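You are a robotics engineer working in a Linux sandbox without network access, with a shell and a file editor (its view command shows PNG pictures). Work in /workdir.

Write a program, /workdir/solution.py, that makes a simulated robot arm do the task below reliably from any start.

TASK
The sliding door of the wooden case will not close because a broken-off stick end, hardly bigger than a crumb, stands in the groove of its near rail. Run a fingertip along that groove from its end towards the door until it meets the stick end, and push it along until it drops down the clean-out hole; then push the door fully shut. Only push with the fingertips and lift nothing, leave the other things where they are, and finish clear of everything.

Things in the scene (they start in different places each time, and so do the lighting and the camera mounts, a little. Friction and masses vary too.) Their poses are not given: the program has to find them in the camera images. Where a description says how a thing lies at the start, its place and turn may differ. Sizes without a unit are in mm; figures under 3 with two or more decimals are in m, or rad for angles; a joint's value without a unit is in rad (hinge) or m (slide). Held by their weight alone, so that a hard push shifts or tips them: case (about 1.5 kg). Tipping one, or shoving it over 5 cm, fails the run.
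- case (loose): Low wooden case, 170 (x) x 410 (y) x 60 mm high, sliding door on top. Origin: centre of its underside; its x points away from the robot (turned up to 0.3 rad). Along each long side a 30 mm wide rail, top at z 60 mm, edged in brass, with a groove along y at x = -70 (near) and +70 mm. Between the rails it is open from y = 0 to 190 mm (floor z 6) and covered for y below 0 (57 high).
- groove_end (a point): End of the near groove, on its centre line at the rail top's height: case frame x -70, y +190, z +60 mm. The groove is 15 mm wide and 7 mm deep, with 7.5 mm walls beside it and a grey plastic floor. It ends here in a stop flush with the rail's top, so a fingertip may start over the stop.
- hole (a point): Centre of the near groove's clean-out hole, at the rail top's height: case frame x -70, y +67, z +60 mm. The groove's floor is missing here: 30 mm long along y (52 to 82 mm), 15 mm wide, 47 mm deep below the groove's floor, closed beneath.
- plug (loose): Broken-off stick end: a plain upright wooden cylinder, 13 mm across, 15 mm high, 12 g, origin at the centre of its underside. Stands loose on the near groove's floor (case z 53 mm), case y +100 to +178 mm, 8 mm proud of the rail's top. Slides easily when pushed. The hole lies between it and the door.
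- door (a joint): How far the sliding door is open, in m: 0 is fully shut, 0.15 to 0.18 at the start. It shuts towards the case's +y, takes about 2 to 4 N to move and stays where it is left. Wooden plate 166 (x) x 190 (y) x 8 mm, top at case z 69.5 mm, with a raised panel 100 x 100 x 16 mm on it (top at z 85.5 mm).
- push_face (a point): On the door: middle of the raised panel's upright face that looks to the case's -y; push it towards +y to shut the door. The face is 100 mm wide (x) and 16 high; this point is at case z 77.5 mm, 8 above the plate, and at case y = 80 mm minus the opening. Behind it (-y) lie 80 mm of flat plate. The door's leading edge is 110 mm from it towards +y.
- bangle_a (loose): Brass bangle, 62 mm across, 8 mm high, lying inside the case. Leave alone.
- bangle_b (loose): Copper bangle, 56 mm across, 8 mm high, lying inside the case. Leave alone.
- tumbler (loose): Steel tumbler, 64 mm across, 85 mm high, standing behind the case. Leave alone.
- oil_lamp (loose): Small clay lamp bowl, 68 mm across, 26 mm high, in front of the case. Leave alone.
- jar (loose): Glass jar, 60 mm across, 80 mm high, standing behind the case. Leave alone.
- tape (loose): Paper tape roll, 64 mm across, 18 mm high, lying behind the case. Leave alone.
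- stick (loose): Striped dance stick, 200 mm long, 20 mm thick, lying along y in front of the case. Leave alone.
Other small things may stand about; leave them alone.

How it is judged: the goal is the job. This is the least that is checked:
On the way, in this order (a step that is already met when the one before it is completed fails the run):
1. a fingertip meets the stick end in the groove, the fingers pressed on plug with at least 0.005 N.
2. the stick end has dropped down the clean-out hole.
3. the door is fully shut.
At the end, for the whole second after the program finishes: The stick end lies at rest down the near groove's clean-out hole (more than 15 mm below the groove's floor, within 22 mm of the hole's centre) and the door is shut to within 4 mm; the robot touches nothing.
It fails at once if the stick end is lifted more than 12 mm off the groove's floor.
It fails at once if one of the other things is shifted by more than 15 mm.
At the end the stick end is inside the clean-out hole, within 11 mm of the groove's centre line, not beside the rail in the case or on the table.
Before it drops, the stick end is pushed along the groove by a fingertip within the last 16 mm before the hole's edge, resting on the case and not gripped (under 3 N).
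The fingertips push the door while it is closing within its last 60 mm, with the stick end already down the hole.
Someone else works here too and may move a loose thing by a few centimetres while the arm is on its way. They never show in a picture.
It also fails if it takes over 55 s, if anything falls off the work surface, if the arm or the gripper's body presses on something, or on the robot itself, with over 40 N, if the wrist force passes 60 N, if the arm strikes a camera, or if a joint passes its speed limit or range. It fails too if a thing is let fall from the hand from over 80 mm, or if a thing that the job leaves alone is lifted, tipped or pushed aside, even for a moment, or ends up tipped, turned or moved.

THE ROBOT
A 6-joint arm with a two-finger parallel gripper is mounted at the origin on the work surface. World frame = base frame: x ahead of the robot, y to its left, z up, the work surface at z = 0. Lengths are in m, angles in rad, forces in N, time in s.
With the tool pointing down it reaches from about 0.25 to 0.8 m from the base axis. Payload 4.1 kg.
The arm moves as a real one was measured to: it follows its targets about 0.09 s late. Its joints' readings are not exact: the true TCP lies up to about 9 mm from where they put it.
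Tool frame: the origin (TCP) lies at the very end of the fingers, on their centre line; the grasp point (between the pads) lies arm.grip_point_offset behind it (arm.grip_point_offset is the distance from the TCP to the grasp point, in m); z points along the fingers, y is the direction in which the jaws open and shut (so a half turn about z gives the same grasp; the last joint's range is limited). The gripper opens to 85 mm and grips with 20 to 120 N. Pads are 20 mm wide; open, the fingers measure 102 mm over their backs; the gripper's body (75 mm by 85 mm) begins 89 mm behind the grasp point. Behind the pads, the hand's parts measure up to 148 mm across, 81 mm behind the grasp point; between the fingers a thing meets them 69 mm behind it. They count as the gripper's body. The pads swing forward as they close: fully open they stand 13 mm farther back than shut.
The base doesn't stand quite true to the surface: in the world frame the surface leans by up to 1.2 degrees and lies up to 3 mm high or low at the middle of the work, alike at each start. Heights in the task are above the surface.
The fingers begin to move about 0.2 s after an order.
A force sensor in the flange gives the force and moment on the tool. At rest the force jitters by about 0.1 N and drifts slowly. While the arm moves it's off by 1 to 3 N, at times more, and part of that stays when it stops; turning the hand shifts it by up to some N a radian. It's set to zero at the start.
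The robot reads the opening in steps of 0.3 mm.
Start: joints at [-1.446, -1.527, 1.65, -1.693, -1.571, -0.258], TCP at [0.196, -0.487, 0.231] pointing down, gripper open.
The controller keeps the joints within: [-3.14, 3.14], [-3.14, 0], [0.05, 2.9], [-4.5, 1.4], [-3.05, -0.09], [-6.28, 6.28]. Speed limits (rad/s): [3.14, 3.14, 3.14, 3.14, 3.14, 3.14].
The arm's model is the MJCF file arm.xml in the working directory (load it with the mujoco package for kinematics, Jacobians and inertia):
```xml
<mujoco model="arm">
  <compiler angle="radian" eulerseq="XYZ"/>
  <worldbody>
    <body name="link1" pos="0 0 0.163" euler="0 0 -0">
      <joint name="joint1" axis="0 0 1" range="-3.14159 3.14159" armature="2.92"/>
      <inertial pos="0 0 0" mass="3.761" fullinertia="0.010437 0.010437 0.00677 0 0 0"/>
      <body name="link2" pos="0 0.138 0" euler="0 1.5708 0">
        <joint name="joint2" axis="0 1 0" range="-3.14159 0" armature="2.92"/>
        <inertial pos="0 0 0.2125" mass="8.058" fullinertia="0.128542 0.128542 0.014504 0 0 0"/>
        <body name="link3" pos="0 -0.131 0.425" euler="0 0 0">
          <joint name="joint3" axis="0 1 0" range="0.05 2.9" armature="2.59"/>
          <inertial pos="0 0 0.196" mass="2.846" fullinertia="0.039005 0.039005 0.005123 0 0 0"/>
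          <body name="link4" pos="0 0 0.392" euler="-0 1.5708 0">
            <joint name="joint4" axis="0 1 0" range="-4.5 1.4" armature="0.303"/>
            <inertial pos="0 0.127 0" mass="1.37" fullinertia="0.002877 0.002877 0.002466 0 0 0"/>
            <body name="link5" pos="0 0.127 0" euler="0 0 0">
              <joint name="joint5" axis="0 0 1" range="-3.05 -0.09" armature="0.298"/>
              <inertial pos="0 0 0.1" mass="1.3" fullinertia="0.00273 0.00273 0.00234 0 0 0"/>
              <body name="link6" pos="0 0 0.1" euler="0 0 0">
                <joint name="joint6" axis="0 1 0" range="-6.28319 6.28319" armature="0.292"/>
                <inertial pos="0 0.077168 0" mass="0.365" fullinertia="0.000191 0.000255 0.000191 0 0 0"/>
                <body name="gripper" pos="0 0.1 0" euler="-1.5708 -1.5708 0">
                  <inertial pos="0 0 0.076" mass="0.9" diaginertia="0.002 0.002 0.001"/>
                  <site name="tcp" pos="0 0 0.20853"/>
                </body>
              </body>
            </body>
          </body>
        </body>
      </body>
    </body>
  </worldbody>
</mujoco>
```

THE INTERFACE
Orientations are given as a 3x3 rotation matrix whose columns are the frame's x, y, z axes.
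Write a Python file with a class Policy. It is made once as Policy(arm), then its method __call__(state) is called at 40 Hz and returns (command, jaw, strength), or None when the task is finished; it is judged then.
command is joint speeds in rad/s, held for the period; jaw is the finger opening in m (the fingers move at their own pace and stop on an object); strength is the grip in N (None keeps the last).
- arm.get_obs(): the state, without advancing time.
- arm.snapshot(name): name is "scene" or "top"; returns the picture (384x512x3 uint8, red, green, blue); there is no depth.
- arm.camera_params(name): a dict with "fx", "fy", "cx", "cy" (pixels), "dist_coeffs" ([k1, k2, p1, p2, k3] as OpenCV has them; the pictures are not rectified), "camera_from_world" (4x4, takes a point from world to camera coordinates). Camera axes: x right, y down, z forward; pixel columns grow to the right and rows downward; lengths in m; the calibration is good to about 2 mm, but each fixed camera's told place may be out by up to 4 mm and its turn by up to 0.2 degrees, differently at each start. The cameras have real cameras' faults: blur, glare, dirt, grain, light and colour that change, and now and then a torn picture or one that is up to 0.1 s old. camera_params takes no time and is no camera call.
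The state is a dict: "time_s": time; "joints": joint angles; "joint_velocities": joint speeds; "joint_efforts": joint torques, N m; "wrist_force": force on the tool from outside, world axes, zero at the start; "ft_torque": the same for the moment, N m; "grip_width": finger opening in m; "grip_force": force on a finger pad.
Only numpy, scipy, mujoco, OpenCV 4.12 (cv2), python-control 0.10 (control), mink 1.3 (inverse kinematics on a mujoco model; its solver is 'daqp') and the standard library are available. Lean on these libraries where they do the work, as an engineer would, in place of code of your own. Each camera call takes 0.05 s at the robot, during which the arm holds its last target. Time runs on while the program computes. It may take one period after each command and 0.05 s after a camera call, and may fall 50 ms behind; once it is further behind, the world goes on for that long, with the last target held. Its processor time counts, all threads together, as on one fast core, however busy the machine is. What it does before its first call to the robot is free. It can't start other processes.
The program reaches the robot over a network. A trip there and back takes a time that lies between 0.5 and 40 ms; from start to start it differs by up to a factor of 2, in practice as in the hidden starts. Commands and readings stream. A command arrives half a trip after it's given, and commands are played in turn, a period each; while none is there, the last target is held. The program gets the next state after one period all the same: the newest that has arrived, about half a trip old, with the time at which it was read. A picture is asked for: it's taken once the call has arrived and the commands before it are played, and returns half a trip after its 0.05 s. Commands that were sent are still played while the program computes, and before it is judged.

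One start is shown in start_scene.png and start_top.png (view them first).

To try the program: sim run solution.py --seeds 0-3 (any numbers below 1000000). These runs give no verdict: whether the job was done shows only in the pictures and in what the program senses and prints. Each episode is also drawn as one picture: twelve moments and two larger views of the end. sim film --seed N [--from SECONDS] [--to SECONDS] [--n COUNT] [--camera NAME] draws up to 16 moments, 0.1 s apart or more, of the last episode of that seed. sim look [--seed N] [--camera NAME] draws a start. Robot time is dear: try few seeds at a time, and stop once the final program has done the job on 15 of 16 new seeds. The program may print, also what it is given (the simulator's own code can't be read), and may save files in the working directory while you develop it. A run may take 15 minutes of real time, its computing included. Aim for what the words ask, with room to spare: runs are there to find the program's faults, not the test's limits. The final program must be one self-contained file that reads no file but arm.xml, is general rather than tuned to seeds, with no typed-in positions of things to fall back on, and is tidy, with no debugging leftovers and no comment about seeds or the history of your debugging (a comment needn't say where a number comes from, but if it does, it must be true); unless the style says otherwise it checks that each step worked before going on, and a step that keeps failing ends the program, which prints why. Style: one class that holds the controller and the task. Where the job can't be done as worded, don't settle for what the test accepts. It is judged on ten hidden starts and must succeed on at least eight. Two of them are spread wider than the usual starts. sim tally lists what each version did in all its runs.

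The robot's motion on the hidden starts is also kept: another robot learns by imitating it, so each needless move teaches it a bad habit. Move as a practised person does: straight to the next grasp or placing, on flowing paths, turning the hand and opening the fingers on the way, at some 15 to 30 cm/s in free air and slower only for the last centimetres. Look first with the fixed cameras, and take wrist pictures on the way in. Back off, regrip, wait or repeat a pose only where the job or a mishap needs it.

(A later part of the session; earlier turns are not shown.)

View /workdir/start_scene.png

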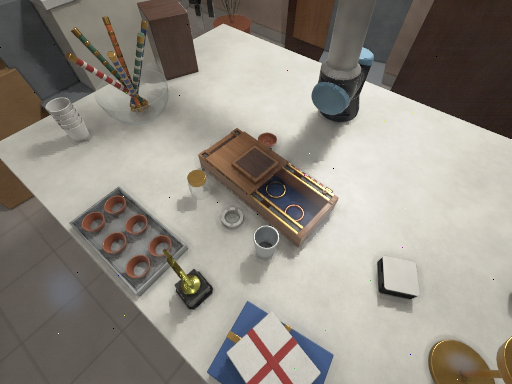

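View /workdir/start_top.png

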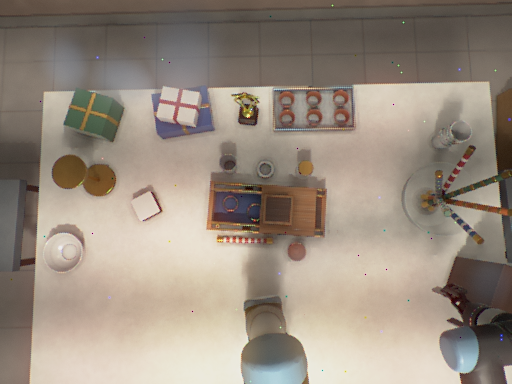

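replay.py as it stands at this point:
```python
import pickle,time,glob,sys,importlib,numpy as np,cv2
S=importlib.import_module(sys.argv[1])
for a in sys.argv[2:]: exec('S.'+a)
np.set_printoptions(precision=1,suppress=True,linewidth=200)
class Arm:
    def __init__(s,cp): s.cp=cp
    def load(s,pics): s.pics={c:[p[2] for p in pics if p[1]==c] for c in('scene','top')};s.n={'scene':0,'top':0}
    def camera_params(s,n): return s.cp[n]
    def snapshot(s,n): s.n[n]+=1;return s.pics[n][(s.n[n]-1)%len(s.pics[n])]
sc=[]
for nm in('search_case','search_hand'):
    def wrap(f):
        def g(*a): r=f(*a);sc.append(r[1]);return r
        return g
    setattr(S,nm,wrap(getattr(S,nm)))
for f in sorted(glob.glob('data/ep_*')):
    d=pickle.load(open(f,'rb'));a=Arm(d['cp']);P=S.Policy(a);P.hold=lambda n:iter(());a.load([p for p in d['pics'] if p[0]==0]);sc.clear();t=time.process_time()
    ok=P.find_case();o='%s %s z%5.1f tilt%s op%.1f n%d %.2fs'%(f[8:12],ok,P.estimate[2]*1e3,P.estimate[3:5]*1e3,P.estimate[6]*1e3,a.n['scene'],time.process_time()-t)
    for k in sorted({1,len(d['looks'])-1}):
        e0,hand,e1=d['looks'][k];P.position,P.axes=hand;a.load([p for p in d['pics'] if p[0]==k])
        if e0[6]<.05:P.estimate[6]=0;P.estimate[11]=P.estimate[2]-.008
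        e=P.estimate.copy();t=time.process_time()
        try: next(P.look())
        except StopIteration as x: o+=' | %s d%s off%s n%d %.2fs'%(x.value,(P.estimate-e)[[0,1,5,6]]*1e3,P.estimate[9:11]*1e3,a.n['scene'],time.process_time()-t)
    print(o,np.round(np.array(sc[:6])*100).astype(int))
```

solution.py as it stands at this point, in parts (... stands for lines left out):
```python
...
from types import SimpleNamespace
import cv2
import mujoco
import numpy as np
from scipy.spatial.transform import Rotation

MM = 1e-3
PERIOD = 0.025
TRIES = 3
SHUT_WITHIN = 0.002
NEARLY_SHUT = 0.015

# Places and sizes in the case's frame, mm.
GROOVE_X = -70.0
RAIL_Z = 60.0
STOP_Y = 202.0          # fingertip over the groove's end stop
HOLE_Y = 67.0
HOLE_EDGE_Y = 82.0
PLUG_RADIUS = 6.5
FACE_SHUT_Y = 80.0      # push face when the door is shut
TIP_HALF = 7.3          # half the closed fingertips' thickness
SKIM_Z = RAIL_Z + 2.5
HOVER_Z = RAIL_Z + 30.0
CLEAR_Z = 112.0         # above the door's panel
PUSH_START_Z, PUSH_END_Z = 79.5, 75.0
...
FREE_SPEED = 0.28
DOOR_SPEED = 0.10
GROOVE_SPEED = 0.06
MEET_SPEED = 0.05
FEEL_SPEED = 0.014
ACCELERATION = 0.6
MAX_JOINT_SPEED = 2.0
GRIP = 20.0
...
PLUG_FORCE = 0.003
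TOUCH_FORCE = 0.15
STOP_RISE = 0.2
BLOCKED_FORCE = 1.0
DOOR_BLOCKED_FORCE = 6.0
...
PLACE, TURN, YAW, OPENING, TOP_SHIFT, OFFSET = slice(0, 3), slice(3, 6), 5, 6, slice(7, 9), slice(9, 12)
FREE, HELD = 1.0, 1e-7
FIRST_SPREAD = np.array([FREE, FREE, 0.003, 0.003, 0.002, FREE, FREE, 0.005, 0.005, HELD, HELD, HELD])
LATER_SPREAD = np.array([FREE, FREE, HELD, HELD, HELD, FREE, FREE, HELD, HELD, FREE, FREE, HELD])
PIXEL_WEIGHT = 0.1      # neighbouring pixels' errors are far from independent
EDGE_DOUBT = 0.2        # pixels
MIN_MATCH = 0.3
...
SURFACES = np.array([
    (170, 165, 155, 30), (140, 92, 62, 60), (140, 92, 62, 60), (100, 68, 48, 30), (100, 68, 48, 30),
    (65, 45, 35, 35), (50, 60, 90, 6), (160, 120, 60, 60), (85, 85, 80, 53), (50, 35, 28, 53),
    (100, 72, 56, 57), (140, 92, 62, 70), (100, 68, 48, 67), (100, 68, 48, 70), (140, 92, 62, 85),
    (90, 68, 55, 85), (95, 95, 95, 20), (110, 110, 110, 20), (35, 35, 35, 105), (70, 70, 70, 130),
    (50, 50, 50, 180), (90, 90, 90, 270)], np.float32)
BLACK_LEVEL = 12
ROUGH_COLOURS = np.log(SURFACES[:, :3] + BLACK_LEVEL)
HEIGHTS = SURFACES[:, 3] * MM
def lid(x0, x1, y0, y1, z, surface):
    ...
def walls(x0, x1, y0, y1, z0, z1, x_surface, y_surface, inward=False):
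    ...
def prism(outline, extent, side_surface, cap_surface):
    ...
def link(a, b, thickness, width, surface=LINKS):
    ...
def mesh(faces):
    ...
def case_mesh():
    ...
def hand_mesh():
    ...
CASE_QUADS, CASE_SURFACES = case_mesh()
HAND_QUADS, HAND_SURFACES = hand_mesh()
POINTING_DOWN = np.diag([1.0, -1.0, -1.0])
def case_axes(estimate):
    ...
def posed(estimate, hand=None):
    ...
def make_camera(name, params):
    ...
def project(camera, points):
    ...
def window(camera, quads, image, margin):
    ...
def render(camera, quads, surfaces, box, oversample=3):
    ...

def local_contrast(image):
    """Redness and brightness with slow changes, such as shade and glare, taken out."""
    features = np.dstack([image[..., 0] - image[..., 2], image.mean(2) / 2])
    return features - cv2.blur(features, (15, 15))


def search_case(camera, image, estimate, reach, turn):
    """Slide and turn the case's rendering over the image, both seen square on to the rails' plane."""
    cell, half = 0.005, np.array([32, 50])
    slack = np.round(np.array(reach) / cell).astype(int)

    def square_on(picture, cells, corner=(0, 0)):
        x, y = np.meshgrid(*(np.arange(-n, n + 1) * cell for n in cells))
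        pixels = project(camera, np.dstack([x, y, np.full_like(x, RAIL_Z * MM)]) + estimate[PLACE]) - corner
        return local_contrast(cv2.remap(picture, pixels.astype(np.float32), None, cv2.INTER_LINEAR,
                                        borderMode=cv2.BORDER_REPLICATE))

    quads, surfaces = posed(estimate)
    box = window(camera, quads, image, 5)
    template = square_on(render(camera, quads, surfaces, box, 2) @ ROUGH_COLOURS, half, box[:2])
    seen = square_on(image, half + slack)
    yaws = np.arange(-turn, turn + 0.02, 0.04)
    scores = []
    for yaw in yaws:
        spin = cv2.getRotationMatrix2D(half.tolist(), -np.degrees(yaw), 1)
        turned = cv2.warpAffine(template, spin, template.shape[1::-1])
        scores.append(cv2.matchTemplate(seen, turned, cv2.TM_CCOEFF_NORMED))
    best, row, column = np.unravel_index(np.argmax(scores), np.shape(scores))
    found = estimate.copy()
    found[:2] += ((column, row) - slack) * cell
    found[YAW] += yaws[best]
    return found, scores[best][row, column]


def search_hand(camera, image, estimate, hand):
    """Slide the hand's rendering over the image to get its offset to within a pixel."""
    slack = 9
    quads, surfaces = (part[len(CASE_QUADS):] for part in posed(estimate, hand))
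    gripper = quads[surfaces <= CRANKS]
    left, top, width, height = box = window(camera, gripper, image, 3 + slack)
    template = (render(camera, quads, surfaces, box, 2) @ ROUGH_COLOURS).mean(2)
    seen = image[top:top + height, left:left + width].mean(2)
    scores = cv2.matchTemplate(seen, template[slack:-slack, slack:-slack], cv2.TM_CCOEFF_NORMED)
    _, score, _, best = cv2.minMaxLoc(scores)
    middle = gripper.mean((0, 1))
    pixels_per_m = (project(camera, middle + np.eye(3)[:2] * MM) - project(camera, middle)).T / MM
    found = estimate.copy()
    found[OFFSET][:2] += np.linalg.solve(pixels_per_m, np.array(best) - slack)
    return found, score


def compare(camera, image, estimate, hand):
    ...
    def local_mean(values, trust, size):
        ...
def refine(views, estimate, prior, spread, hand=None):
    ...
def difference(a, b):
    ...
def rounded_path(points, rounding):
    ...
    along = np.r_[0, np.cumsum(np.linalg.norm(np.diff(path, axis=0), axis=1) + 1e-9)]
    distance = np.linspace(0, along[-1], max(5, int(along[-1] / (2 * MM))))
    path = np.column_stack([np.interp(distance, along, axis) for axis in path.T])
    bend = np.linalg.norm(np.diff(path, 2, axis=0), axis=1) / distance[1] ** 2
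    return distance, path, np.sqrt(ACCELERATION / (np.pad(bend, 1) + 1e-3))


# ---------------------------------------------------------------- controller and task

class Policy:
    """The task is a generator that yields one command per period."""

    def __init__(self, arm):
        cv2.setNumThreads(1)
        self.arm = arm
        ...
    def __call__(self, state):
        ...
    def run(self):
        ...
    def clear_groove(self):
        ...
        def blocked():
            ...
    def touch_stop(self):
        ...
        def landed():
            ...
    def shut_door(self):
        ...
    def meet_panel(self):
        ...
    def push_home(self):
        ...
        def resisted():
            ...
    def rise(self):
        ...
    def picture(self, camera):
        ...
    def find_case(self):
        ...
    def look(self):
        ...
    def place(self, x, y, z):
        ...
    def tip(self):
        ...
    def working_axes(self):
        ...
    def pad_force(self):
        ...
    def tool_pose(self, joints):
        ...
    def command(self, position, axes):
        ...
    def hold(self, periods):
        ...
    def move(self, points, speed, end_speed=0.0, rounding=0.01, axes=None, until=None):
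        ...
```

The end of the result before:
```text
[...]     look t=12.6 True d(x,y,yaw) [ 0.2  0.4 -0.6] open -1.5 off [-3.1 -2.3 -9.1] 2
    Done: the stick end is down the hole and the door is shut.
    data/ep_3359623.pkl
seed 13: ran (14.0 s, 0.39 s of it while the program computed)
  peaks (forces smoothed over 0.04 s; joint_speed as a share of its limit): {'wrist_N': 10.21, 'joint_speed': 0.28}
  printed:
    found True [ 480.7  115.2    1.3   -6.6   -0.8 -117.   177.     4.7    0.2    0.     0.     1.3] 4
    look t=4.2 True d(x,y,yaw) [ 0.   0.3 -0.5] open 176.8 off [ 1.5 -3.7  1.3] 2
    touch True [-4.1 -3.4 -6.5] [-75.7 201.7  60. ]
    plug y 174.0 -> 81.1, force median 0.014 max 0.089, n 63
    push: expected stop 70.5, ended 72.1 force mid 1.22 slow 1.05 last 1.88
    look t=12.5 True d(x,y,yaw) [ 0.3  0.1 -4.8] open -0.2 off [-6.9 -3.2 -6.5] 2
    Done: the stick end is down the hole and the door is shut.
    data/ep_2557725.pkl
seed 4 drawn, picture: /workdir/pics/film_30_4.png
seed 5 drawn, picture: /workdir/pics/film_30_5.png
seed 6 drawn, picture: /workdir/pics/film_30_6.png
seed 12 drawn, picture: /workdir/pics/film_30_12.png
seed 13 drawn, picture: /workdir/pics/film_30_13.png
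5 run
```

```bash
cd /workdir; cat > dif.py <<'E'
import pickle,glob
from solution import *
out=[]
for f in sorted(glob.glob('data/ep_*')):
    d=pickle.load(open(f,'rb'));cam=make_camera('scene',d['cp']['scene']);e=d['looks'][0][2]
    X,Y=np.meshgrid(np.arange(-170,190,2.5),np.arange(-240,260,2.5),indexing='ij');uv=project(cam,np.dstack([X,Y,X*0+62])*MM@case_axes(e).T+e[:3]).astype(np.float32)
    r=[cv2.remap([p[2] for p in d['pics'] if p[1]=='scene' and p[0]==k][-1],uv,None,cv2.INTER_CUBIC)[...,::-1] for k in(0,1,2)]
    out.append(np.hstack([(a*(130/a.mean())).clip(0,255).astype(np.uint8) for a in r]))
out+=[out[0]*0]*(-len(out)%2)
cv2.imwrite('v.png',cv2.resize(np.vstack([np.hstack(out[i:i+2]) for i in range(0,len(out),2)]),None,fx=1.6,fy=1.6,interpolation=cv2.INTER_CUBIC))
E
python dif.py; sed -n '/^class Policy/,$p' solution.py; awk 'length>120' solution.py; python -m pyflakes solution.py
```

View /workdir/v.png

```text
class Policy:
    """The task is a generator that yields one command per period."""

    def __init__(self, arm):
        cv2.setNumThreads(1)
        self.arm = arm
        self.model = mujoco.MjModel.from_xml_path("arm.xml")
        self.data = mujoco.MjData(self.model)
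        self.site = self.model.site("tcp").id
        self.scene, self.top = (make_camera(name, arm.camera_params(name)) for name in ("scene", "top"))
        self.state = None
        self.joints = self.position = self.axes = None      # as commanded
        self.speed = 0.0
        self.estimate = None
        self.door_drag = []                                 # pad forces felt while the door slid
        self.task = self.run()

    def __call__(self, state):
        self.state = state
        return next(self.task, None)

    # ---- task

    def run(self):
        self.joints = np.array(self.state["joints"], float)
        self.position, self.axes = self.tool_pose(self.joints)
        if not self.find_case():
            print("Stopped: the case cannot be made out in the pictures.")
            return
        for name, step in (("clear the groove", self.clear_groove), ("shut the door", self.shut_door)):
            for _ in range(TRIES):
                fault = yield from step()
                if fault is None:
                    break
                print(f"Trying to {name}: {fault}.")
                yield from self.rise()
            else:
                print(f"Stopped: could not {name} in {TRIES} tries.")
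                return
        print("Done: the stick end is down the hole and the door is shut.")

    def clear_groove(self):
        """Touch down on the end stop and run along the groove to the hole. Returns a fault or None."""
        hover = self.place(GROOVE_X, STOP_Y, HOVER_Z)
        lead_in = hover + 0.15 * (self.position - hover)
        lead_in[2] = hover[2] + min(0.07, 0.4 * np.linalg.norm(self.position - hover))
        if (yield from self.move([lead_in, hover], FREE_SPEED, rounding=0.3, axes=self.working_axes())):
            return "the fingers met something on the way"
        if not (yield from self.look()):
            return "the case and the hand cannot be made out"
        if not (yield from self.touch_stop()):
            return "the groove's end stop is not where it was seen"

        pushed_to = []

        def blocked():
            if self.pad_force() > PLUG_FORCE:
                pushed_to.append(self.tip()[1] - TIP_HALF - PLUG_RADIUS)
            return self.pad_force() > BLOCKED_FORCE

        x, y, _ = self.tip()
        lift = [self.place(x, y, SKIM_Z), self.place(GROOVE_X, STOP_Y - 4, SKIM_Z)]
        yield from self.move(lift, GROOVE_SPEED, end_speed=GROOVE_SPEED, rounding=2 * MM, until=lambda: False)
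        run_end = self.place(GROOVE_X, HOLE_Y + PLUG_RADIUS + TIP_HALF - 2, SKIM_Z)
        if (yield from self.move([run_end], GROOVE_SPEED, until=blocked)):
            return "something blocks the fingertips in the groove"
        yield from self.hold(2)
        if self.pad_force() > PLUG_FORCE:
            return "the stick end has not dropped"
        if not pushed_to or pushed_to[-1] > HOLE_EDGE_Y + 8:
            return "the stick end was not felt all the way to the hole"
        return None

    def touch_stop(self):
        """Lower the fingertips on to the end stop and correct the hand's offset by where they land."""
        above = [self.place(GROOVE_X, STOP_Y, z) for z in (RAIL_Z + 24, RAIL_Z + 15)]
        rest = self.state["wrist_force"][2]

        def landed():
            return self.pad_force() > TOUCH_FORCE or self.state["wrist_force"][2] - rest > 6.0

        touched = yield from self.move(above, FREE_SPEED, FEEL_SPEED, axes=self.working_axes(), until=landed)
        if not touched:
            touched = yield from self.move([self.place(GROOVE_X, STOP_Y, RAIL_Z - 15)], FEEL_SPEED, until=landed)
        if touched:
            sight = self.position - self.scene.origin
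            self.estimate[OFFSET] += sight * (RAIL_Z - self.tip()[2]) * MM / sight[2]
        return touched

    def shut_door(self):
        """Push the door home and withdraw. Returns a fault or None."""
        fault = (yield from self.meet_panel()) or (yield from self.push_home())
        x, y, z = self.tip()
        away = [self.place(x, y - 12, z + 2), self.place(x, y - 16, CLEAR_Z + 15)]
        yield from self.move(away, FREE_SPEED, rounding=0.02, until=lambda: False)
        # If the stop was not felt where it should be, the camera decides, and guides the next try.
        if fault and (yield from self.look()) and self.estimate[OPENING] < SHUT_WITHIN:
            return None
        return fault

    def meet_panel(self):
        """Swing over the door's panel and come up against its push face. Returns a fault or None."""
        meet_y = FACE_SHUT_Y - TIP_HALF - self.estimate[OPENING] / MM
        speed = MEET_SPEED if self.estimate[OPENING] > NEARLY_SHUT else FEEL_SPEED
        x, y, _ = self.tip()
        way = [self.place(x, y, CLEAR_Z), self.place(0, meet_y - 24, CLEAR_Z),
               self.place(0, meet_y - 22, PUSH_START_Z), self.place(0, meet_y - 8, PUSH_START_Z)]
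        if (yield from self.move(way, FREE_SPEED, speed, rounding=0.05, axes=self.working_axes())):
            yield from self.rise()
            return "the fingers met something on the way"
        beyond = self.place(0, meet_y + 14, PUSH_START_Z)
        if not (yield from self.move([beyond], speed, speed, until=lambda: self.pad_force() > TOUCH_FORCE)):
            return "the panel is not where it was seen"
        return None

    def push_home(self):
        """Push until the door's stop is felt, and no harder, or the case slides. Returns a fault or None."""
        shut_y = self.tip()[1] + self.estimate[OPENING] / MM
        under_way = self.state["time_s"] + 0.15

        def resisted():
            if self.state["time_s"] < under_way:
                return self.pad_force() > DOOR_BLOCKED_FORCE
            self.door_drag.append(self.pad_force())
            return self.pad_force() > np.median(self.door_drag) + STOP_RISE

        # The push slopes downwards, so that the fingertips' friction presses the case on to the table.
        nearly, past = self.place(0, shut_y - 3, PUSH_END_Z), self.place(0, shut_y + 7, PUSH_END_Z - 0.5)
        stopped = False
        if self.estimate[OPENING] > NEARLY_SHUT:
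            stopped = yield from self.move([nearly], DOOR_SPEED, FEEL_SPEED, until=resisted)
        if not stopped:
            stopped = yield from self.move([past], FEEL_SPEED, until=resisted)
        short = shut_y - self.tip()[1]
        self.estimate[OPENING] = max(short, 0) * MM
        if not stopped:
            return "the door's stop was not felt"
        return f"the door sticks {short:.0f} mm short of its stop" if short > 4 else None

    def rise(self):
        x, y, z = self.tip()
        yield from self.move([self.place(x, y, max(z, CLEAR_Z))], FREE_SPEED, until=lambda: False)

    # ---- seeing

    def picture(self, camera):
        pixels = self.arm.snapshot(camera.name).astype(np.float32)
        return camera, cv2.GaussianBlur(np.log(pixels + BLACK_LEVEL), (5, 5), 0.6)

    def find_case(self):
        """Search the table for the case, then fit both views until two pairs of pictures agree."""
        # The search is centred on the point of the table in the middle of the top view.
        start = np.zeros(len(FIRST_SPREAD))
        start[PLACE] = self.top.origin - self.top.axes[2] * self.top.origin[2] / self.top.axes[2, 2]
        start[OPENING] = 0.165
        for _ in range(2 * TRIES):
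            views = [self.picture(self.scene), self.picture(self.top)]
            if self.estimate is not None:
                again = refine(views, self.estimate, start, FIRST_SPREAD)
                if difference(again, self.estimate) < 2.5 * MM:
                    self.estimate = (self.estimate + again) / 2
                    # Until the touch, the table's nominal height is a better guide than the pictures.
                    self.estimate[OFFSET][2] = self.estimate[PLACE][2]
                    return True
            rough, score = max((search_case(*view, start, (0.2, 0.3), 0.56) for view in views), key=lambda r: r[1])
            self.estimate = refine(views, rough, start, FIRST_SPREAD) if score > MIN_MATCH else None
        return False

    def look(self):
        """Find the case, the door and the resting hand in the scene view until two pictures agree."""
        yield from self.hold(4)
        hand, last = (self.position, self.axes), None
        for _ in range(2 * TRIES):
            view = self.picture(self.scene)
            if last is not None:
                again = refine([view], last, self.estimate, LATER_SPREAD, hand)
                if difference(again, last) < 1.5 * MM:
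                    self.estimate = again
                    return True
            rough, case_score = search_case(*view, self.estimate, (0.07, 0.07), 0.2)
            rough, hand_score = search_hand(*view, rough, hand)
            found = min(case_score, hand_score) > MIN_MATCH
            last = refine([view], rough, self.estimate, LATER_SPREAD, hand) if found else None
        return False

    # ---- frames and senses

    def place(self, x, y, z):
        """The tool position to command so that the fingertips are at a point of the case's frame."""
        local = np.array([x, y, z]) * MM
        return self.estimate[PLACE] + case_axes(self.estimate) @ local - self.estimate[OFFSET]

    def tip(self):
        """Where the fingertips are now, in the case's frame."""
        position, _ = self.tool_pose(self.state["joints"])
        return (position + self.estimate[OFFSET] - self.estimate[PLACE]) @ case_axes(self.estimate) / MM

    def working_axes(self):
        """Fingers down, with their flat backs facing along the grooves."""
        return Rotation.from_euler("z", self.estimate[YAW]).as_matrix() @ POINTING_DOWN

    def pad_force(self):
        return self.state["grip_force"]

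    def tool_pose(self, joints):
        self.data.qpos[:] = joints
        mujoco.mj_kinematics(self.model, self.data)
        return self.data.site_xpos[self.site].copy(), self.data.site_xmat[self.site].reshape(3, 3).copy()

    # ---- moving

    def command(self, position, axes):
        """The command that takes the arm's target to a tool pose in one period, fingers shut."""
        joints, jacobian = self.joints.copy(), np.zeros((6, 6))
        for _ in range(2):
            at, facing = self.tool_pose(joints)
            mujoco.mj_comPos(self.model, self.data)
            mujoco.mj_jacSite(self.model, self.data, jacobian[:3], jacobian[3:], self.site)
            error = np.r_[position - at, Rotation.from_matrix(axes @ facing.T).as_rotvec()]
            joints += np.linalg.solve(jacobian, error)
        speeds = (joints - self.joints) / PERIOD
        speeds /= max(1.0, np.abs(speeds).max() / MAX_JOINT_SPEED)
        self.joints = self.joints + speeds * PERIOD
        self.position, self.axes = position, axes
        return speeds, 0.0, GRIP

    def hold(self, periods):
        self.speed = 0.0
        for _ in range(periods):
            yield self.command(self.position, self.axes)

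    def move(self, points, speed, end_speed=0.0, rounding=0.01, axes=None, until=None):
        """Flow through the points, turning to axes on the way.

        Returns True if until() cut the move short; by default any firm touch does.
        """
        distance, path, limit = rounded_path([self.position, *points], rounding)
        limit = np.minimum(limit, speed)
        limit[-1] = min(limit[-1], end_speed)
        # Brake in good time for every slow stretch ahead.
        energy = np.minimum.accumulate((limit ** 2 + 2 * ACCELERATION * distance)[::-1])[::-1]
        squared_limit = np.maximum(energy - 2 * ACCELERATION * distance, 0)
        first_axes = self.axes
        turn = np.zeros(3) if axes is None else Rotation.from_matrix(axes @ first_axes.T).as_rotvec()
        gone, length = 0.0, distance[-1]
        while gone < length:
            if until() if until else self.pad_force() > BLOCKED_FORCE:
                return True
            allowed = np.sqrt(np.interp(gone + self.speed * PERIOD / 2, distance, squared_limit))
            self.speed = max(min(self.speed + ACCELERATION * PERIOD, allowed), 0.005)
            gone = min(gone + self.speed * PERIOD, length)
            share = gone / length
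            turned = Rotation.from_rotvec(turn * share ** 2 * (3 - 2 * share)).as_matrix() @ first_axes
            yield self.command(np.array([np.interp(gone, distance, axis) for axis in path.T]), turned)
        return False
```

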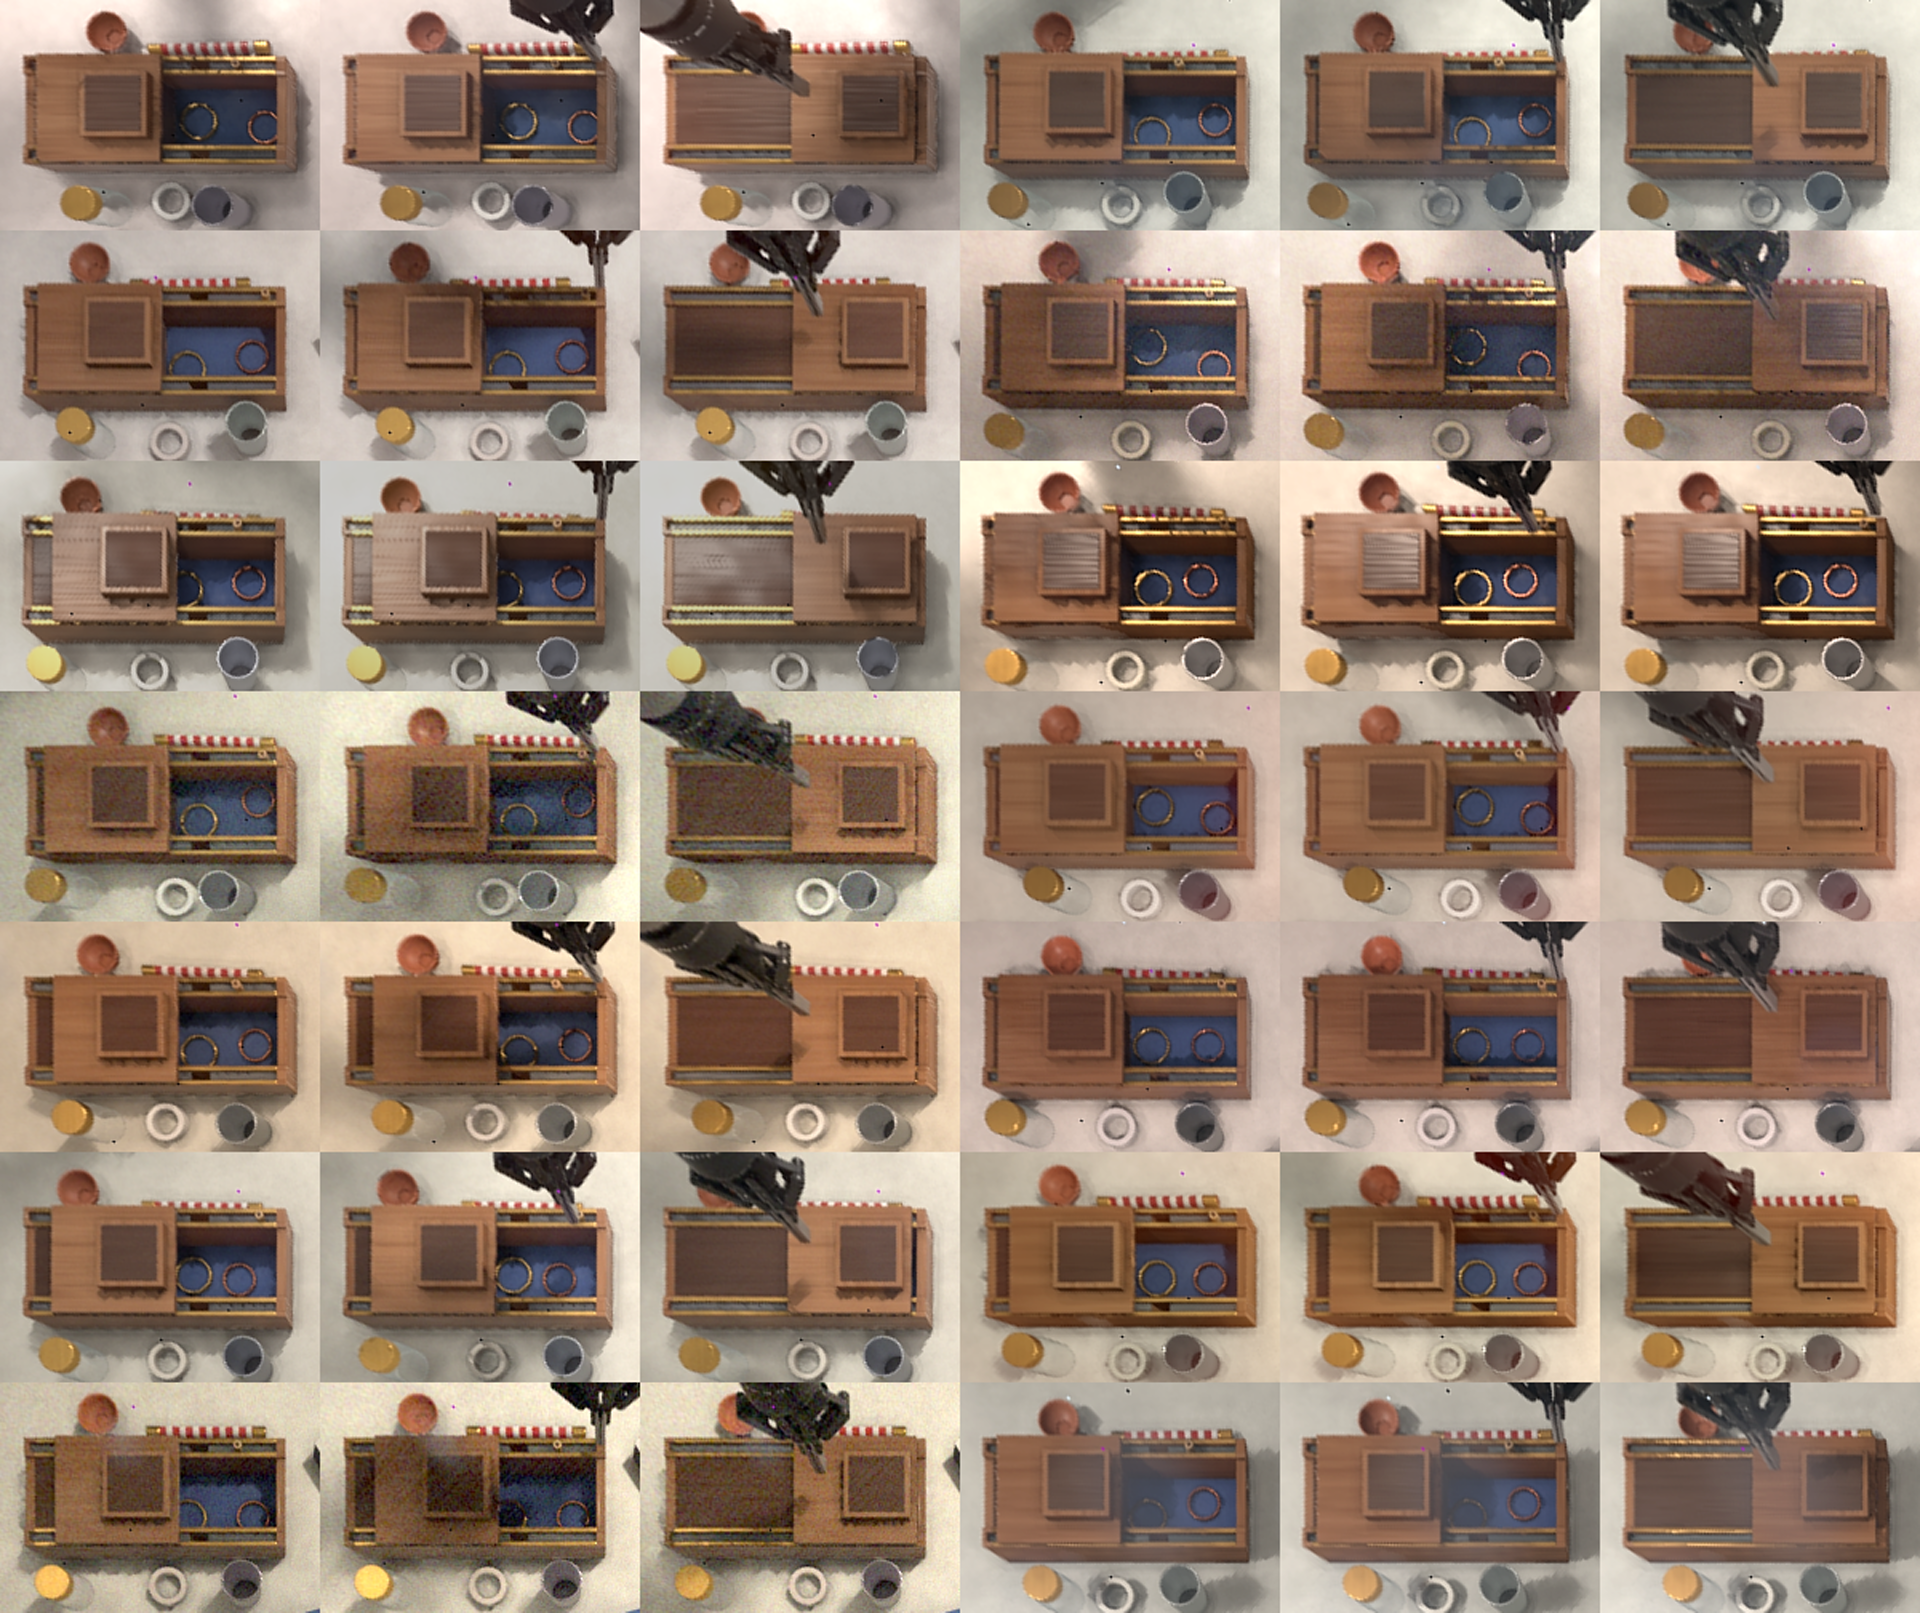

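```bash
cd /workdir; python - <<'E'
s=open('solution.py').read()
def rep(a,b,n=1):
    global s
    assert s.count(a)==n,a
    s=s.replace(a,b)
rep("start[OPENING] = 0.165","start[OPENING] = USUAL_OPENING")
rep("TRIES = 3\nSHUT_WITHIN = 0.002\nNEARLY_SHUT = 0.015\n","TRIES = 3\n\n# Door openings.\nUSUAL_OPENING = 0.165   # where the first fit starts from\nNEARLY_SHUT = 0.015\nSHUT_WITHIN = 0.002\n")
rep("            if until() if until else self.pad_force() > BLOCKED_FORCE:\n","            if until():\n")
rep("        distance, path, limit = rounded_path([self","        until = until or (lambda: self.pad_force() > BLOCKED_FORCE)\n        distance, path, limit = rounded_path([self")
rep("until=lambda: False","until=never",3)
rep("# ---------------------------------------------------------------- controller and task\n",'''def never():
    """The stop condition of a move that starts in contact and leads away from it."""
    return False


# ---------------------------------------------------------------- controller and task
''')
open('solution.py','w').write(s)
E
python -m pyflakes solution.py; sim run solution.py --seeds 1000-1007
```

```text
seed 1000: ran (13.25 s, 0.28 s of it while the program computed)
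  peaks (forces smoothed over 0.04 s; joint_speed as a share of its limit): {'wrist_N': 10.78, 'joint_speed': 0.25}
  printed:
    Done: the stick end is down the hole and the door is shut.
seed 1001: ran (4.88 s, 2.97 s of it while the program computed)
  peaks (forces smoothed over 0.04 s; joint_speed as a share of its limit): {'wrist_N': 0.02, 'joint_speed': 0.0}
  printed:
    Stopped: the case cannot be made out in the pictures.
seed 1002: ran (13.12 s, 0.27 s of it while the program computed)
  peaks (forces smoothed over 0.04 s; joint_speed as a share of its limit): {'wrist_N': 11.22, 'joint_speed': 0.24}
  printed:
    Done: the stick end is down the hole and the door is shut.
seed 1003: ran (12.84 s, 0.24 s of it while the program computed)
  peaks (forces smoothed over 0.04 s; joint_speed as a share of its limit): {'wrist_N': 15.92, 'joint_speed': 0.26}
  printed:
    Done: the stick end is down the hole and the door is shut.
seed 1004: ran (12.48 s, 0.25 s of it while the program computed)
  peaks (forces smoothed over 0.04 s; joint_speed as a share of its limit): {'wrist_N': 13.41, 'joint_speed': 0.23}
  printed:
    Done: the stick end is down the hole and the door is shut.
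seed 1005: ran (12.97 s, 0.22 s of it while the program computed)
  peaks (forces smoothed over 0.04 s; joint_speed as a share of its limit): {'wrist_N': 12.02, 'joint_speed': 0.26}
  printed:
    Done: the stick end is down the hole and the door is shut.
seed 1006: ran (13.11 s, 0.23 s of it while the program computed)
  peaks (forces smoothed over 0.04 s; joint_speed as a share of its limit): {'wrist_N': 11.74, 'joint_speed': 0.24}
  printed:
    Done: the stick end is down the hole and the door is shut.
seed 1007: ran (13.66 s, 0.3 s of it while the program computed)
  peaks (forces smoothed over 0.04 s; joint_speed as a share of its limit): {'wrist_N': 11.71, 'joint_speed': 0.29}
  printed:
    Done: the stick end is down the hole and the door is shut.
seed 1000 drawn, picture: /workdir/pics/film_38_1000.png
seed 1002 drawn, picture: /workdir/pics/film_38_1002.png
seed 1003 drawn, picture: /workdir/pics/film_38_1003.png
seed 1004 drawn, picture: /workdir/pics/film_38_1004.png
seed 1005 drawn, picture: /workdir/pics/film_38_1005.png
seed 1006 drawn, picture: /workdir/pics/film_38_1006.png
seed 1007 drawn, picture: /workdir/pics/film_38_1007.png
8 run
```

```bash
cd /workdir; cat solution.py shim.txt > dev.py; sed -i "s/s.looks.append((None,None,s.estimate.copy())); print('found',r,s.estimate\*1000/s.looks.append((None,None,s.estimate)); print('found',r,s.estimate/" dev.py; sim run dev.py --seeds 1001; f=$(ls -t data/ep_* | head -1); mv $f data/bad1.pkl; cat > t8.py <<'E'
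import pickle,solution as S
from solution import *
np.set_printoptions(precision=1,suppress=True,linewidth=200)
exec(open('replay.py').read().split("linewidth=200)\n")[1].split("sc=[]")[0])
d=pickle.load(open('data/bad1.pkl','rb'));a=Arm(d['cp']);a.load(d['pics']);P=Policy(a)
for nm in('search_case','refine'):
    def wrap(f,nm):
        def g(*a): r=f(*a);print(nm,(r[0]*1e3,r[1]) if nm!='refine' else r*1e3);return r
        return g
    setattr(S,nm,wrap(getattr(S,nm),nm))
print(P.find_case())
cv2.imwrite('v.png',cv2.resize(np.vstack([np.hstack([p[2][90:300,150:390,::-1] for p in d['pics'] if p[1]==c][:3]) for c in('scene','top')]),None,fx=2.6,fy=2.6,interpolation=cv2.INTER_CUBIC))
E
OMP_NUM_THREADS=1 python t8.py
```

View /workdir/v.png

```text
seed 1001: ran (14.29 s, 1.26 s of it while the program computed)
  peaks (forces smoothed over 0.04 s; joint_speed as a share of its limit): {'wrist_N': 12.21, 'joint_speed': 0.26}
  printed:
    found True [ 0.5 -0.   0.   0.  -0.   0.2  0.2  0.  -0.   0.   0.   0. ] 8
    look t=4.8 True d(x,y,yaw) [-0.   0.4  1.6] open 154.3 off [3.1 1.6 3. ] 2
    touch True [-1.8  0.  -3.7] [-75.1 201.4  60. ]
    plug y 112.6 -> 81.1, force median 0.017 max 0.048, n 22
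    push: expected stop 70.6, ended 71.7 force mid 1.21 slow 1.03 last 2.40
    look t=12.9 True d(x,y,yaw) [ 1.   0.3 -8.7] open -1.1 off [-2.9  0.8 -3.7] 2
    Done: the stick end is down the hole and the door is shut.
    data/ep_2428246.pkl
seed 1001 drawn, picture: /workdir/pics/film_39_1001.png
1 run
search_case (array([546.4, -22.1,   0. ,   0. ,   0. , 160. , 165. ,   0. ,   0. ,   0. ,   0. ,   0. ]), np.float32(0.54548806))
search_case (array([551.4, -27.1,   0. ,   0. ,   0. , 160. , 165. ,   0. ,   0. ,   0. ,   0. ,   0. ]), np.float32(0.6193813))
refine [548.6 -21.7   3.7   3.2   0.1 177.2 165.    1.   -4.9   0.    0.    0. ]
refine [548.  -22.    3.    0.9  -0.6 178.2 153.8   1.5  -4.8   0.    0.    0. ]
search_case (array([546.4, -22.1,   0. ,   0. ,   0. , 160. , 165. ,   0. ,   0. ,   0. ,   0. ,   0. ]), np.float32(0.5530308))
search_case (array([551.4, -27.1,   0. ,   0. ,   0. , 160. , 165. ,   0. ,   0. ,   0. ,   0. ,   0. ]), np.float32(0.6178129))
refine [548.  -22.3   2.9   2.6   0.3 177.6 165.    1.5  -4.5   0.    0.    0. ]
refine [548.  -22.    2.9   0.9  -0.7 178.  153.8   1.4  -4.7   0.    0.    0. ]
search_case (array([546.4, -22.1,   0. ,   0. ,   0. , 160. , 165. ,   0. ,   0. ,   0. ,   0. ,   0. ]), np.float32(0.5480726))
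search_case (array([551.4, -22.1,   0. ,   0. ,   0. , 200. , 165. ,   0. ,   0. ,   0. ,   0. ,   0. ]), np.float32(0.6223382))
refine [548.1 -21.9   3.    1.2  -0.8 178.  153.8   1.4  -4.7   0.    0.    0. ]
refine [548.  -22.    2.9   1.4  -1.2 178.3 153.8   1.5  -4.7   0.    0.    0. ]
True
```

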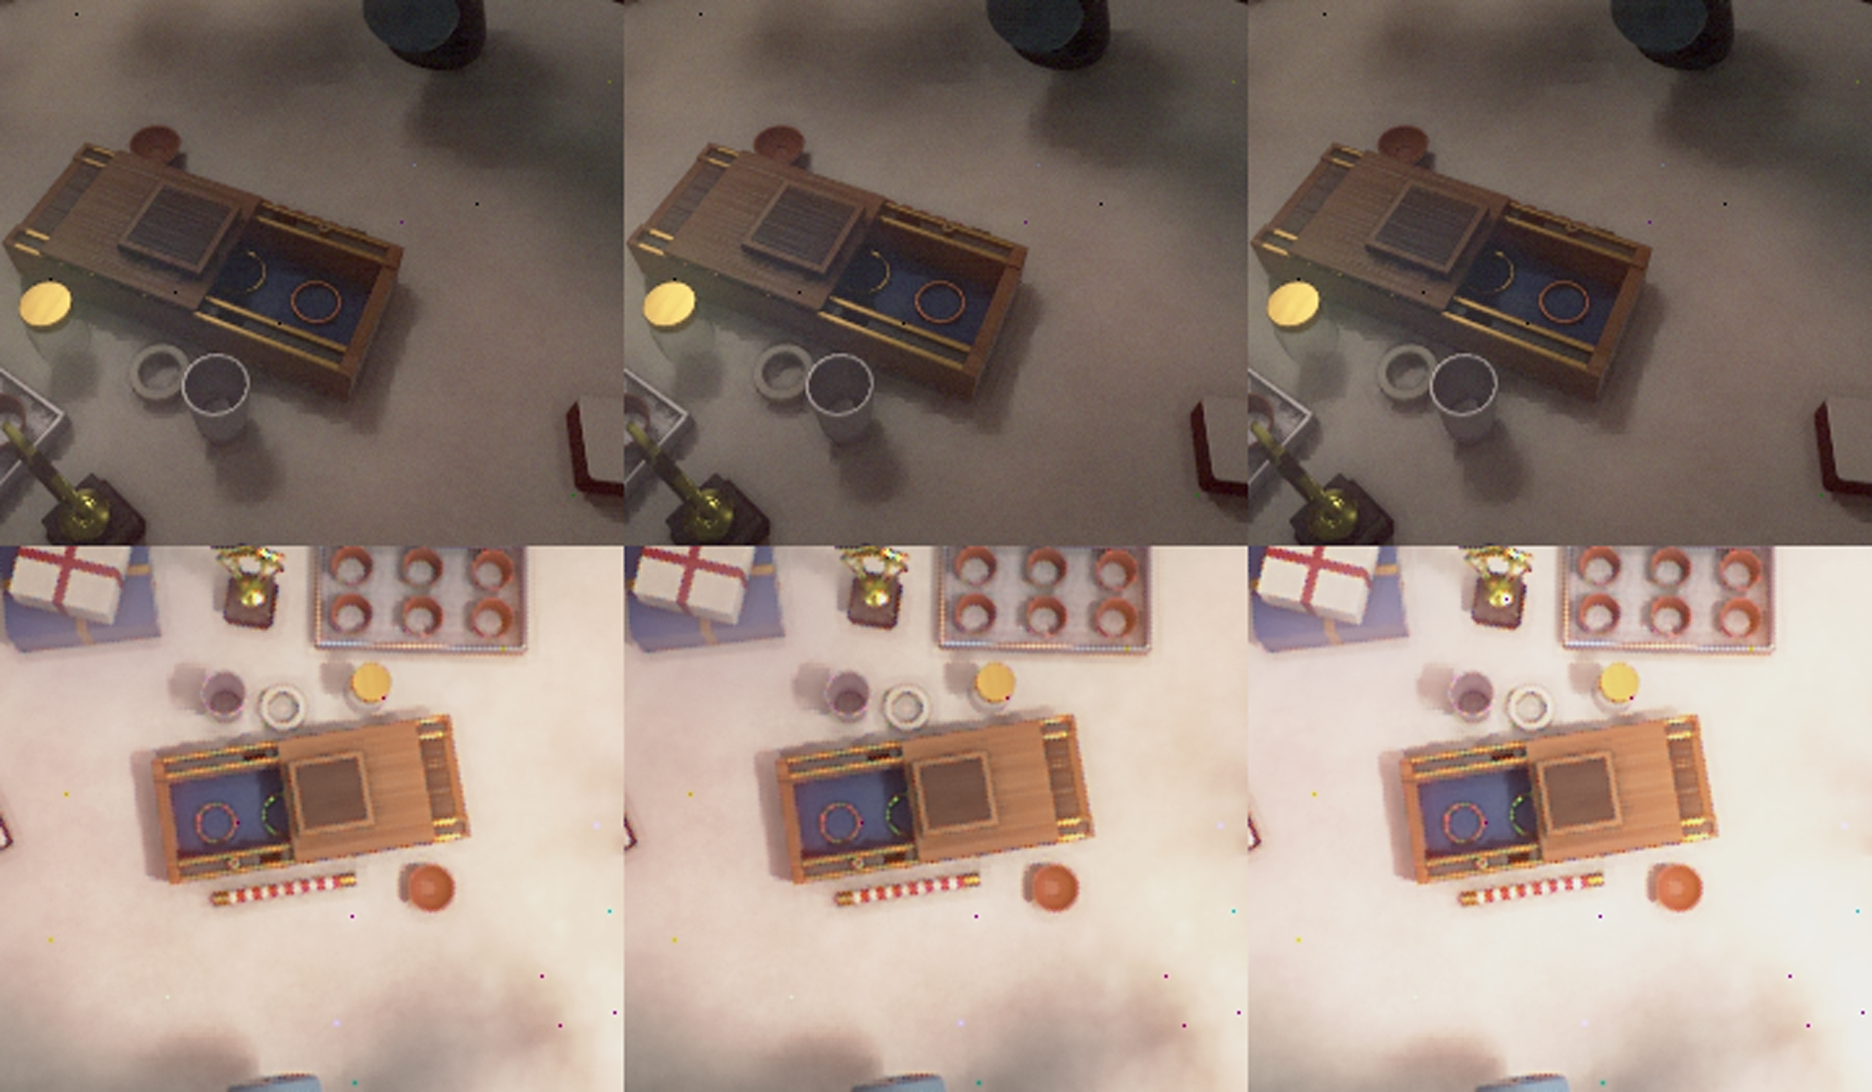

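```bash
cd /workdir; cp solution.py old.py; python - <<'E'
s=open('solution.py').read()
def rep(a,b,n=1):
    global s
    assert s.count(a)==n,a
    s=s.replace(a,b)
a=s.index("def search_case");b=s.index("def search_hand")
s=s[:a]+'''def square_on(camera, image, estimate, centre, axes, cell, half, slack):
    """The rendered case and the image, resampled on a plane, the image slack cells wider all round."""
    def resample(picture, cells, corner):
        steps = np.dstack(np.meshgrid(*(np.arange(-n, n + 1) * cell for n in cells)))
        pixels = project(camera, centre + steps @ axes[:, :2].T) - corner
        return local_contrast(cv2.remap(picture, pixels.astype(np.float32), None, cv2.INTER_LINEAR,
                                        borderMode=cv2.BORDER_REPLICATE))

    quads, surfaces = posed(estimate)
    box = window(camera, quads, image, 5)
    rendering = render(camera, quads, surfaces, box, 2) @ ROUGH_COLOURS
    return resample(rendering, half, box[:2]), resample(image, np.add(half, slack), (0, 0))


def search_case(camera, image, estimate, reach, turn):
    """Slide and turn the case's rendering over the image, in the plane of the rails' tops."""
    cell, half = 0.005, (32, 50)
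    slack = np.round(np.array(reach) / cell).astype(int)
    centre = estimate[PLACE] + (0, 0, RAIL_Z * MM)
    template, seen = square_on(camera, image, estimate, centre, np.eye(3), cell, half, slack)
    yaws = np.arange(-turn, turn + 0.02, 0.04)
    scores = []
    for yaw in yaws:
        spin = cv2.getRotationMatrix2D(half, -np.degrees(yaw), 1)
        turned = cv2.warpAffine(template, spin, template.shape[1::-1])
        scores.append(cv2.matchTemplate(seen, turned, cv2.TM_CCOEFF_NORMED))
    best, row, column = np.unravel_index(np.argmax(scores), np.shape(scores))
    found = estimate.copy()
    found[:2] += ((column, row) - slack) * cell
    found[YAW] += yaws[best]
    return found, scores[best][row, column]


def search_door(views, estimate):
    """Slide the rendering of the door's panel and leading edge along the case, over all the views."""
    cell, half, slack = 0.0025, (22, 32), 18
    axes = case_axes(estimate)
    centre = estimate[PLACE] + axes @ (0, 135 * MM - estimate[OPENING], 77.5 * MM)
    scores = 0
    for camera, image in views:
        template, seen = square_on(camera, image, estimate, centre, axes, cell, half, (0, slack))
        scores += cv2.matchTemplate(seen, template, cv2.TM_CCOEFF_NORMED)
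    found = estimate.copy()
    found[OPENING] -= (np.argmax(scores) - slack) * cell
    return found


'''+s[b:]
rep('''            rough, score = max((search_case(*view, start, (0.2, 0.3), 0.56) for view in views), key=lambda r: r[1])
''','''            rough = start
            for reach, turn in (((0.2, 0.3), 0.56), ((0.02, 0.02), 0.04)):
                rough, score = max((search_case(*view, rough, reach, turn) for view in views), key=lambda r: r[1])
                rough = search_door(views, rough)
''')
rep("# where the first fit starts from","# the middle of the first search")
open('solution.py','w').write(s)
E
cat > t9.py <<'E'
import pickle,glob,time,sys,importlib,numpy as np
S=importlib.import_module(sys.argv[1])
np.set_printoptions(precision=1,suppress=True,linewidth=200)
exec(open('replay.py').read().split("linewidth=200)\n")[1].split("sc=[]")[0])
for f in sorted(glob.glob('data/ep_*'))+['data/bad1.pkl']+glob.glob('data/look*'):
    d=pickle.load(open(f,'rb'))
    if 'cp' in d: a=Arm(d['cp']);pics=[p for p in d['pics'] if p[0]==0]
    else: a=Arm({c:d[c+'_p'] for c in('scene','top')});pics=[(0,c,i) for c in('scene','top') for i in d[c]]
    E=[];N='';t=time.process_time()
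    for op in(.14,.153,.165,.177,.19):
        S.USUAL_OPENING=op;a.load(pics);P=S.Policy(a);ok=P.find_case();E.append(P.estimate[[0,1,6]]*1e3*ok);N+=str(a.n['scene'])
    print(f[5:12],np.array(E)[:,2],np.ptp(E,axis=0),N,'%.2f'%((time.process_time()-t)/5))
E
export OMP_NUM_THREADS=1; python t9.py solution; python stress.py; python -m pyflakes solution.py
```

```text
ep_2504 [176.1 176.  176.1 176.  176.1] [0.1 0.1 0. ] 22222 0.30
ep_2537 [175.8 175.6 175.7 175.8 175.8] [0.1 0.  0.2] 22222 0.29
ep_2557 [176.9 176.8 176.9 177.  177. ] [0.2 0.3 0.2] 22222 0.31
ep_2698 [171.7 171.6 171.7 171.7 171.7] [0.1 0.1 0.1] 22222 0.30
ep_2815 [152.8 152.8 152.8 152.8 152.8] [0.  0.1 0. ] 22222 0.28
ep_2923 [179.3 179.3 179.3 179.3 179.3] [0.1 0.  0. ] 22222 0.30
ep_2940 [166.6 166.5 166.6 166.6 166.6] [0.1 0.1 0.1] 22222 0.39
ep_3016 [172.5 172.6 172.5 172.5 172.5] [0.1 0.1 0.1] 22222 0.27
ep_3043 [152.2 152.2 152.2 152.2 152.2] [0. 0. 0.] 22222 0.34
ep_3080 [173.7 173.8 173.7 173.7 173.7] [0.  0.1 0.1] 22222 0.28
ep_3154 [154.6 154.6 154.6 154.6 154.6] [0.1 0.1 0.1] 22222 0.27
ep_3161 [158.  158.  158.  158.1 158. ] [0. 0. 0.] 22222 0.35
ep_3218 [150.6 150.7 150.7 150.7 150.6] [0.  0.1 0.1] 22222 0.28
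ep_3359 [177.1 177.1 177.1 177.1 177.1] [0. 0. 0.] 22222 0.34
bad1.pk [153.7 153.7 153.7 153.7 153.7] [0.  0.1 0. ] 22222 0.33
look0.p [175.8 175.7 175.7 175.8 175.8] [0.1 0.1 0.1] 22222 0.30
look2.p [172.5 172.6 172.5 172.5 172.5] [0.  0.  0.1] 22222 0.30
look11. [179.3 179.4 179.3 179.3 179.3] [0.  0.  0.1] 22222 0.30
look7.p [173.7 173.8 173.7 173.7 173.7] [0.1 0.1 0.1] 22222 0.29
look9.p [152.2 152.2 152.2 152.2 152.2] [0. 0. 0.] 22222 0.37
look1.p [166.5 166.5 166.5 166.6 166.6] [0.1 0.2 0.1] 22222 0.39
look5.p [158.1 158.1 158.1 158.1 158.1] [0.1 0.1 0.1] 22222 0.37
look6.p [171.7 171.7 171.7 171.6 171.7] [0.  0.  0.1] 22222 0.28
look3.p [176. 176. 176. 176. 176.] [0. 0. 0.] 22222 0.33
look10. [154.6 154.6 154.6 154.7 154.6] [0.1 0.1 0. ] 22222 0.28
look8.p [152.8 152.8 152.8 152.9 152.8] [0.  0.1 0.1] 22222 0.29
look4.p [150.7 150.7 150.8 150.7 150.7] [0.  0.1 0.1] 22222 0.30
2504 moved [0.  0.  0.1 0.  0.1 0.  0.  0. ] 22222222 torn [0. 0. 0. 0. 0. 0. 0. 0.] 34343434 first [0.1 0.  0.1 0. ]
2537 moved [0.1 0.1 0.1 0.  0.1 0.1 0.  0. ] 22222222 torn [0.1 0.7 0.1 0.8 0.1 0.  0.1 0. ] 32322434 first [0. 0. 0. 0.]
2557 moved [0.2 0.  0.4 0.  0.3 0.2 0.3 0.1] 22222222 torn [0.1 0.  0.1 0.  0.1 0.2 0.1 0. ] 34343234 first [0.2 0.  0.2 0.2]
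2698 moved [0.  0.1 0.1 0.1 0.1 0.1 0.1 0.1] 22222222 torn [0.  0.  0.  0.2 0.  0.  0.  1.1] 34323432 first [0.5 0.  0.1 0.2]
2815 moved [0.  0.  0.  0.1 0.  0.1 0.  0. ] 22222222 torn [0.  0.  0.  0.  0.  1.5 0.  2. ] 34343232 first [0. 0. 0. 0.]
2923 moved [0.1 0.1 0.1 0.1 0.1 0.2 0.2 0.2] 22222222 torn [0.1 0.  0.1 0.  0.1 0.  0.1 0. ] 34343434 first [0.1 1.2 0.1 0. ]
2940 moved [0.1 0.  0.  0.1 0.1 0.1 0.  0. ] 22222222 torn [0.1 0.  0.1 0.  0.1 0.  0.  0. ] 34343424 first [0.3 0.9 0.3 0. ]
3016 moved [0.1 0.1 0.1 0.1 0.1 0.1 0.1 0.1] 22222222 torn [0.2 0.  0.  1.3 0.  0.  0.  0.5] 24323432 first [ 0.2  0.5 21.  20. ]
3043 moved [0.1 0.1 0.1 0.1 0.  0.  0.1 0.1] 22222222 torn [0.1 0.  0.1 0.  0.1 0.  0.1 0. ] 34243434 first [0.  0.4 0.  0. ]
3080 moved [0.  0.1 0.1 0.  0.  0.1 0.  0.1] 22222222 torn [0.  0.  0.2 0.  0.  0.  0.  0. ] 34243434 first [0.  0.  0.3 0. ]
3154 moved [0.1 0.1 0.1 0.1 0.  0.1 0.  0.1] 22222222 torn [0.1 0.  0.1 0.  0.1 0.  0.2 0. ] 34343424 first [0. 0. 0. 0.]
3161 moved [0.1 0.1 0.  0.  0.  0.1 0.1 0.1] 22222222 torn [0.1 0.  0.1 0.4 0.1 0.  0.1 0.4] 34323432 first [0.3 0.  0.1 0.3]
3218 moved [0.  0.  0.  0.1 0.  0.1 0.  0. ] 22222222 torn [0.1 0.  0.1 0.  0.1 0.  0.1 0. ] 34343434 first [0.1 0.  0.1 0.2]
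3359 moved [0.1 0.  0.1 0.1 0.  0.1 0.2 0.2] 22222222 torn [0.1 0.  0.1 0.  0.1 0.  0.1 0. ] 34343434 first [0. 0. 0. 0.]
```

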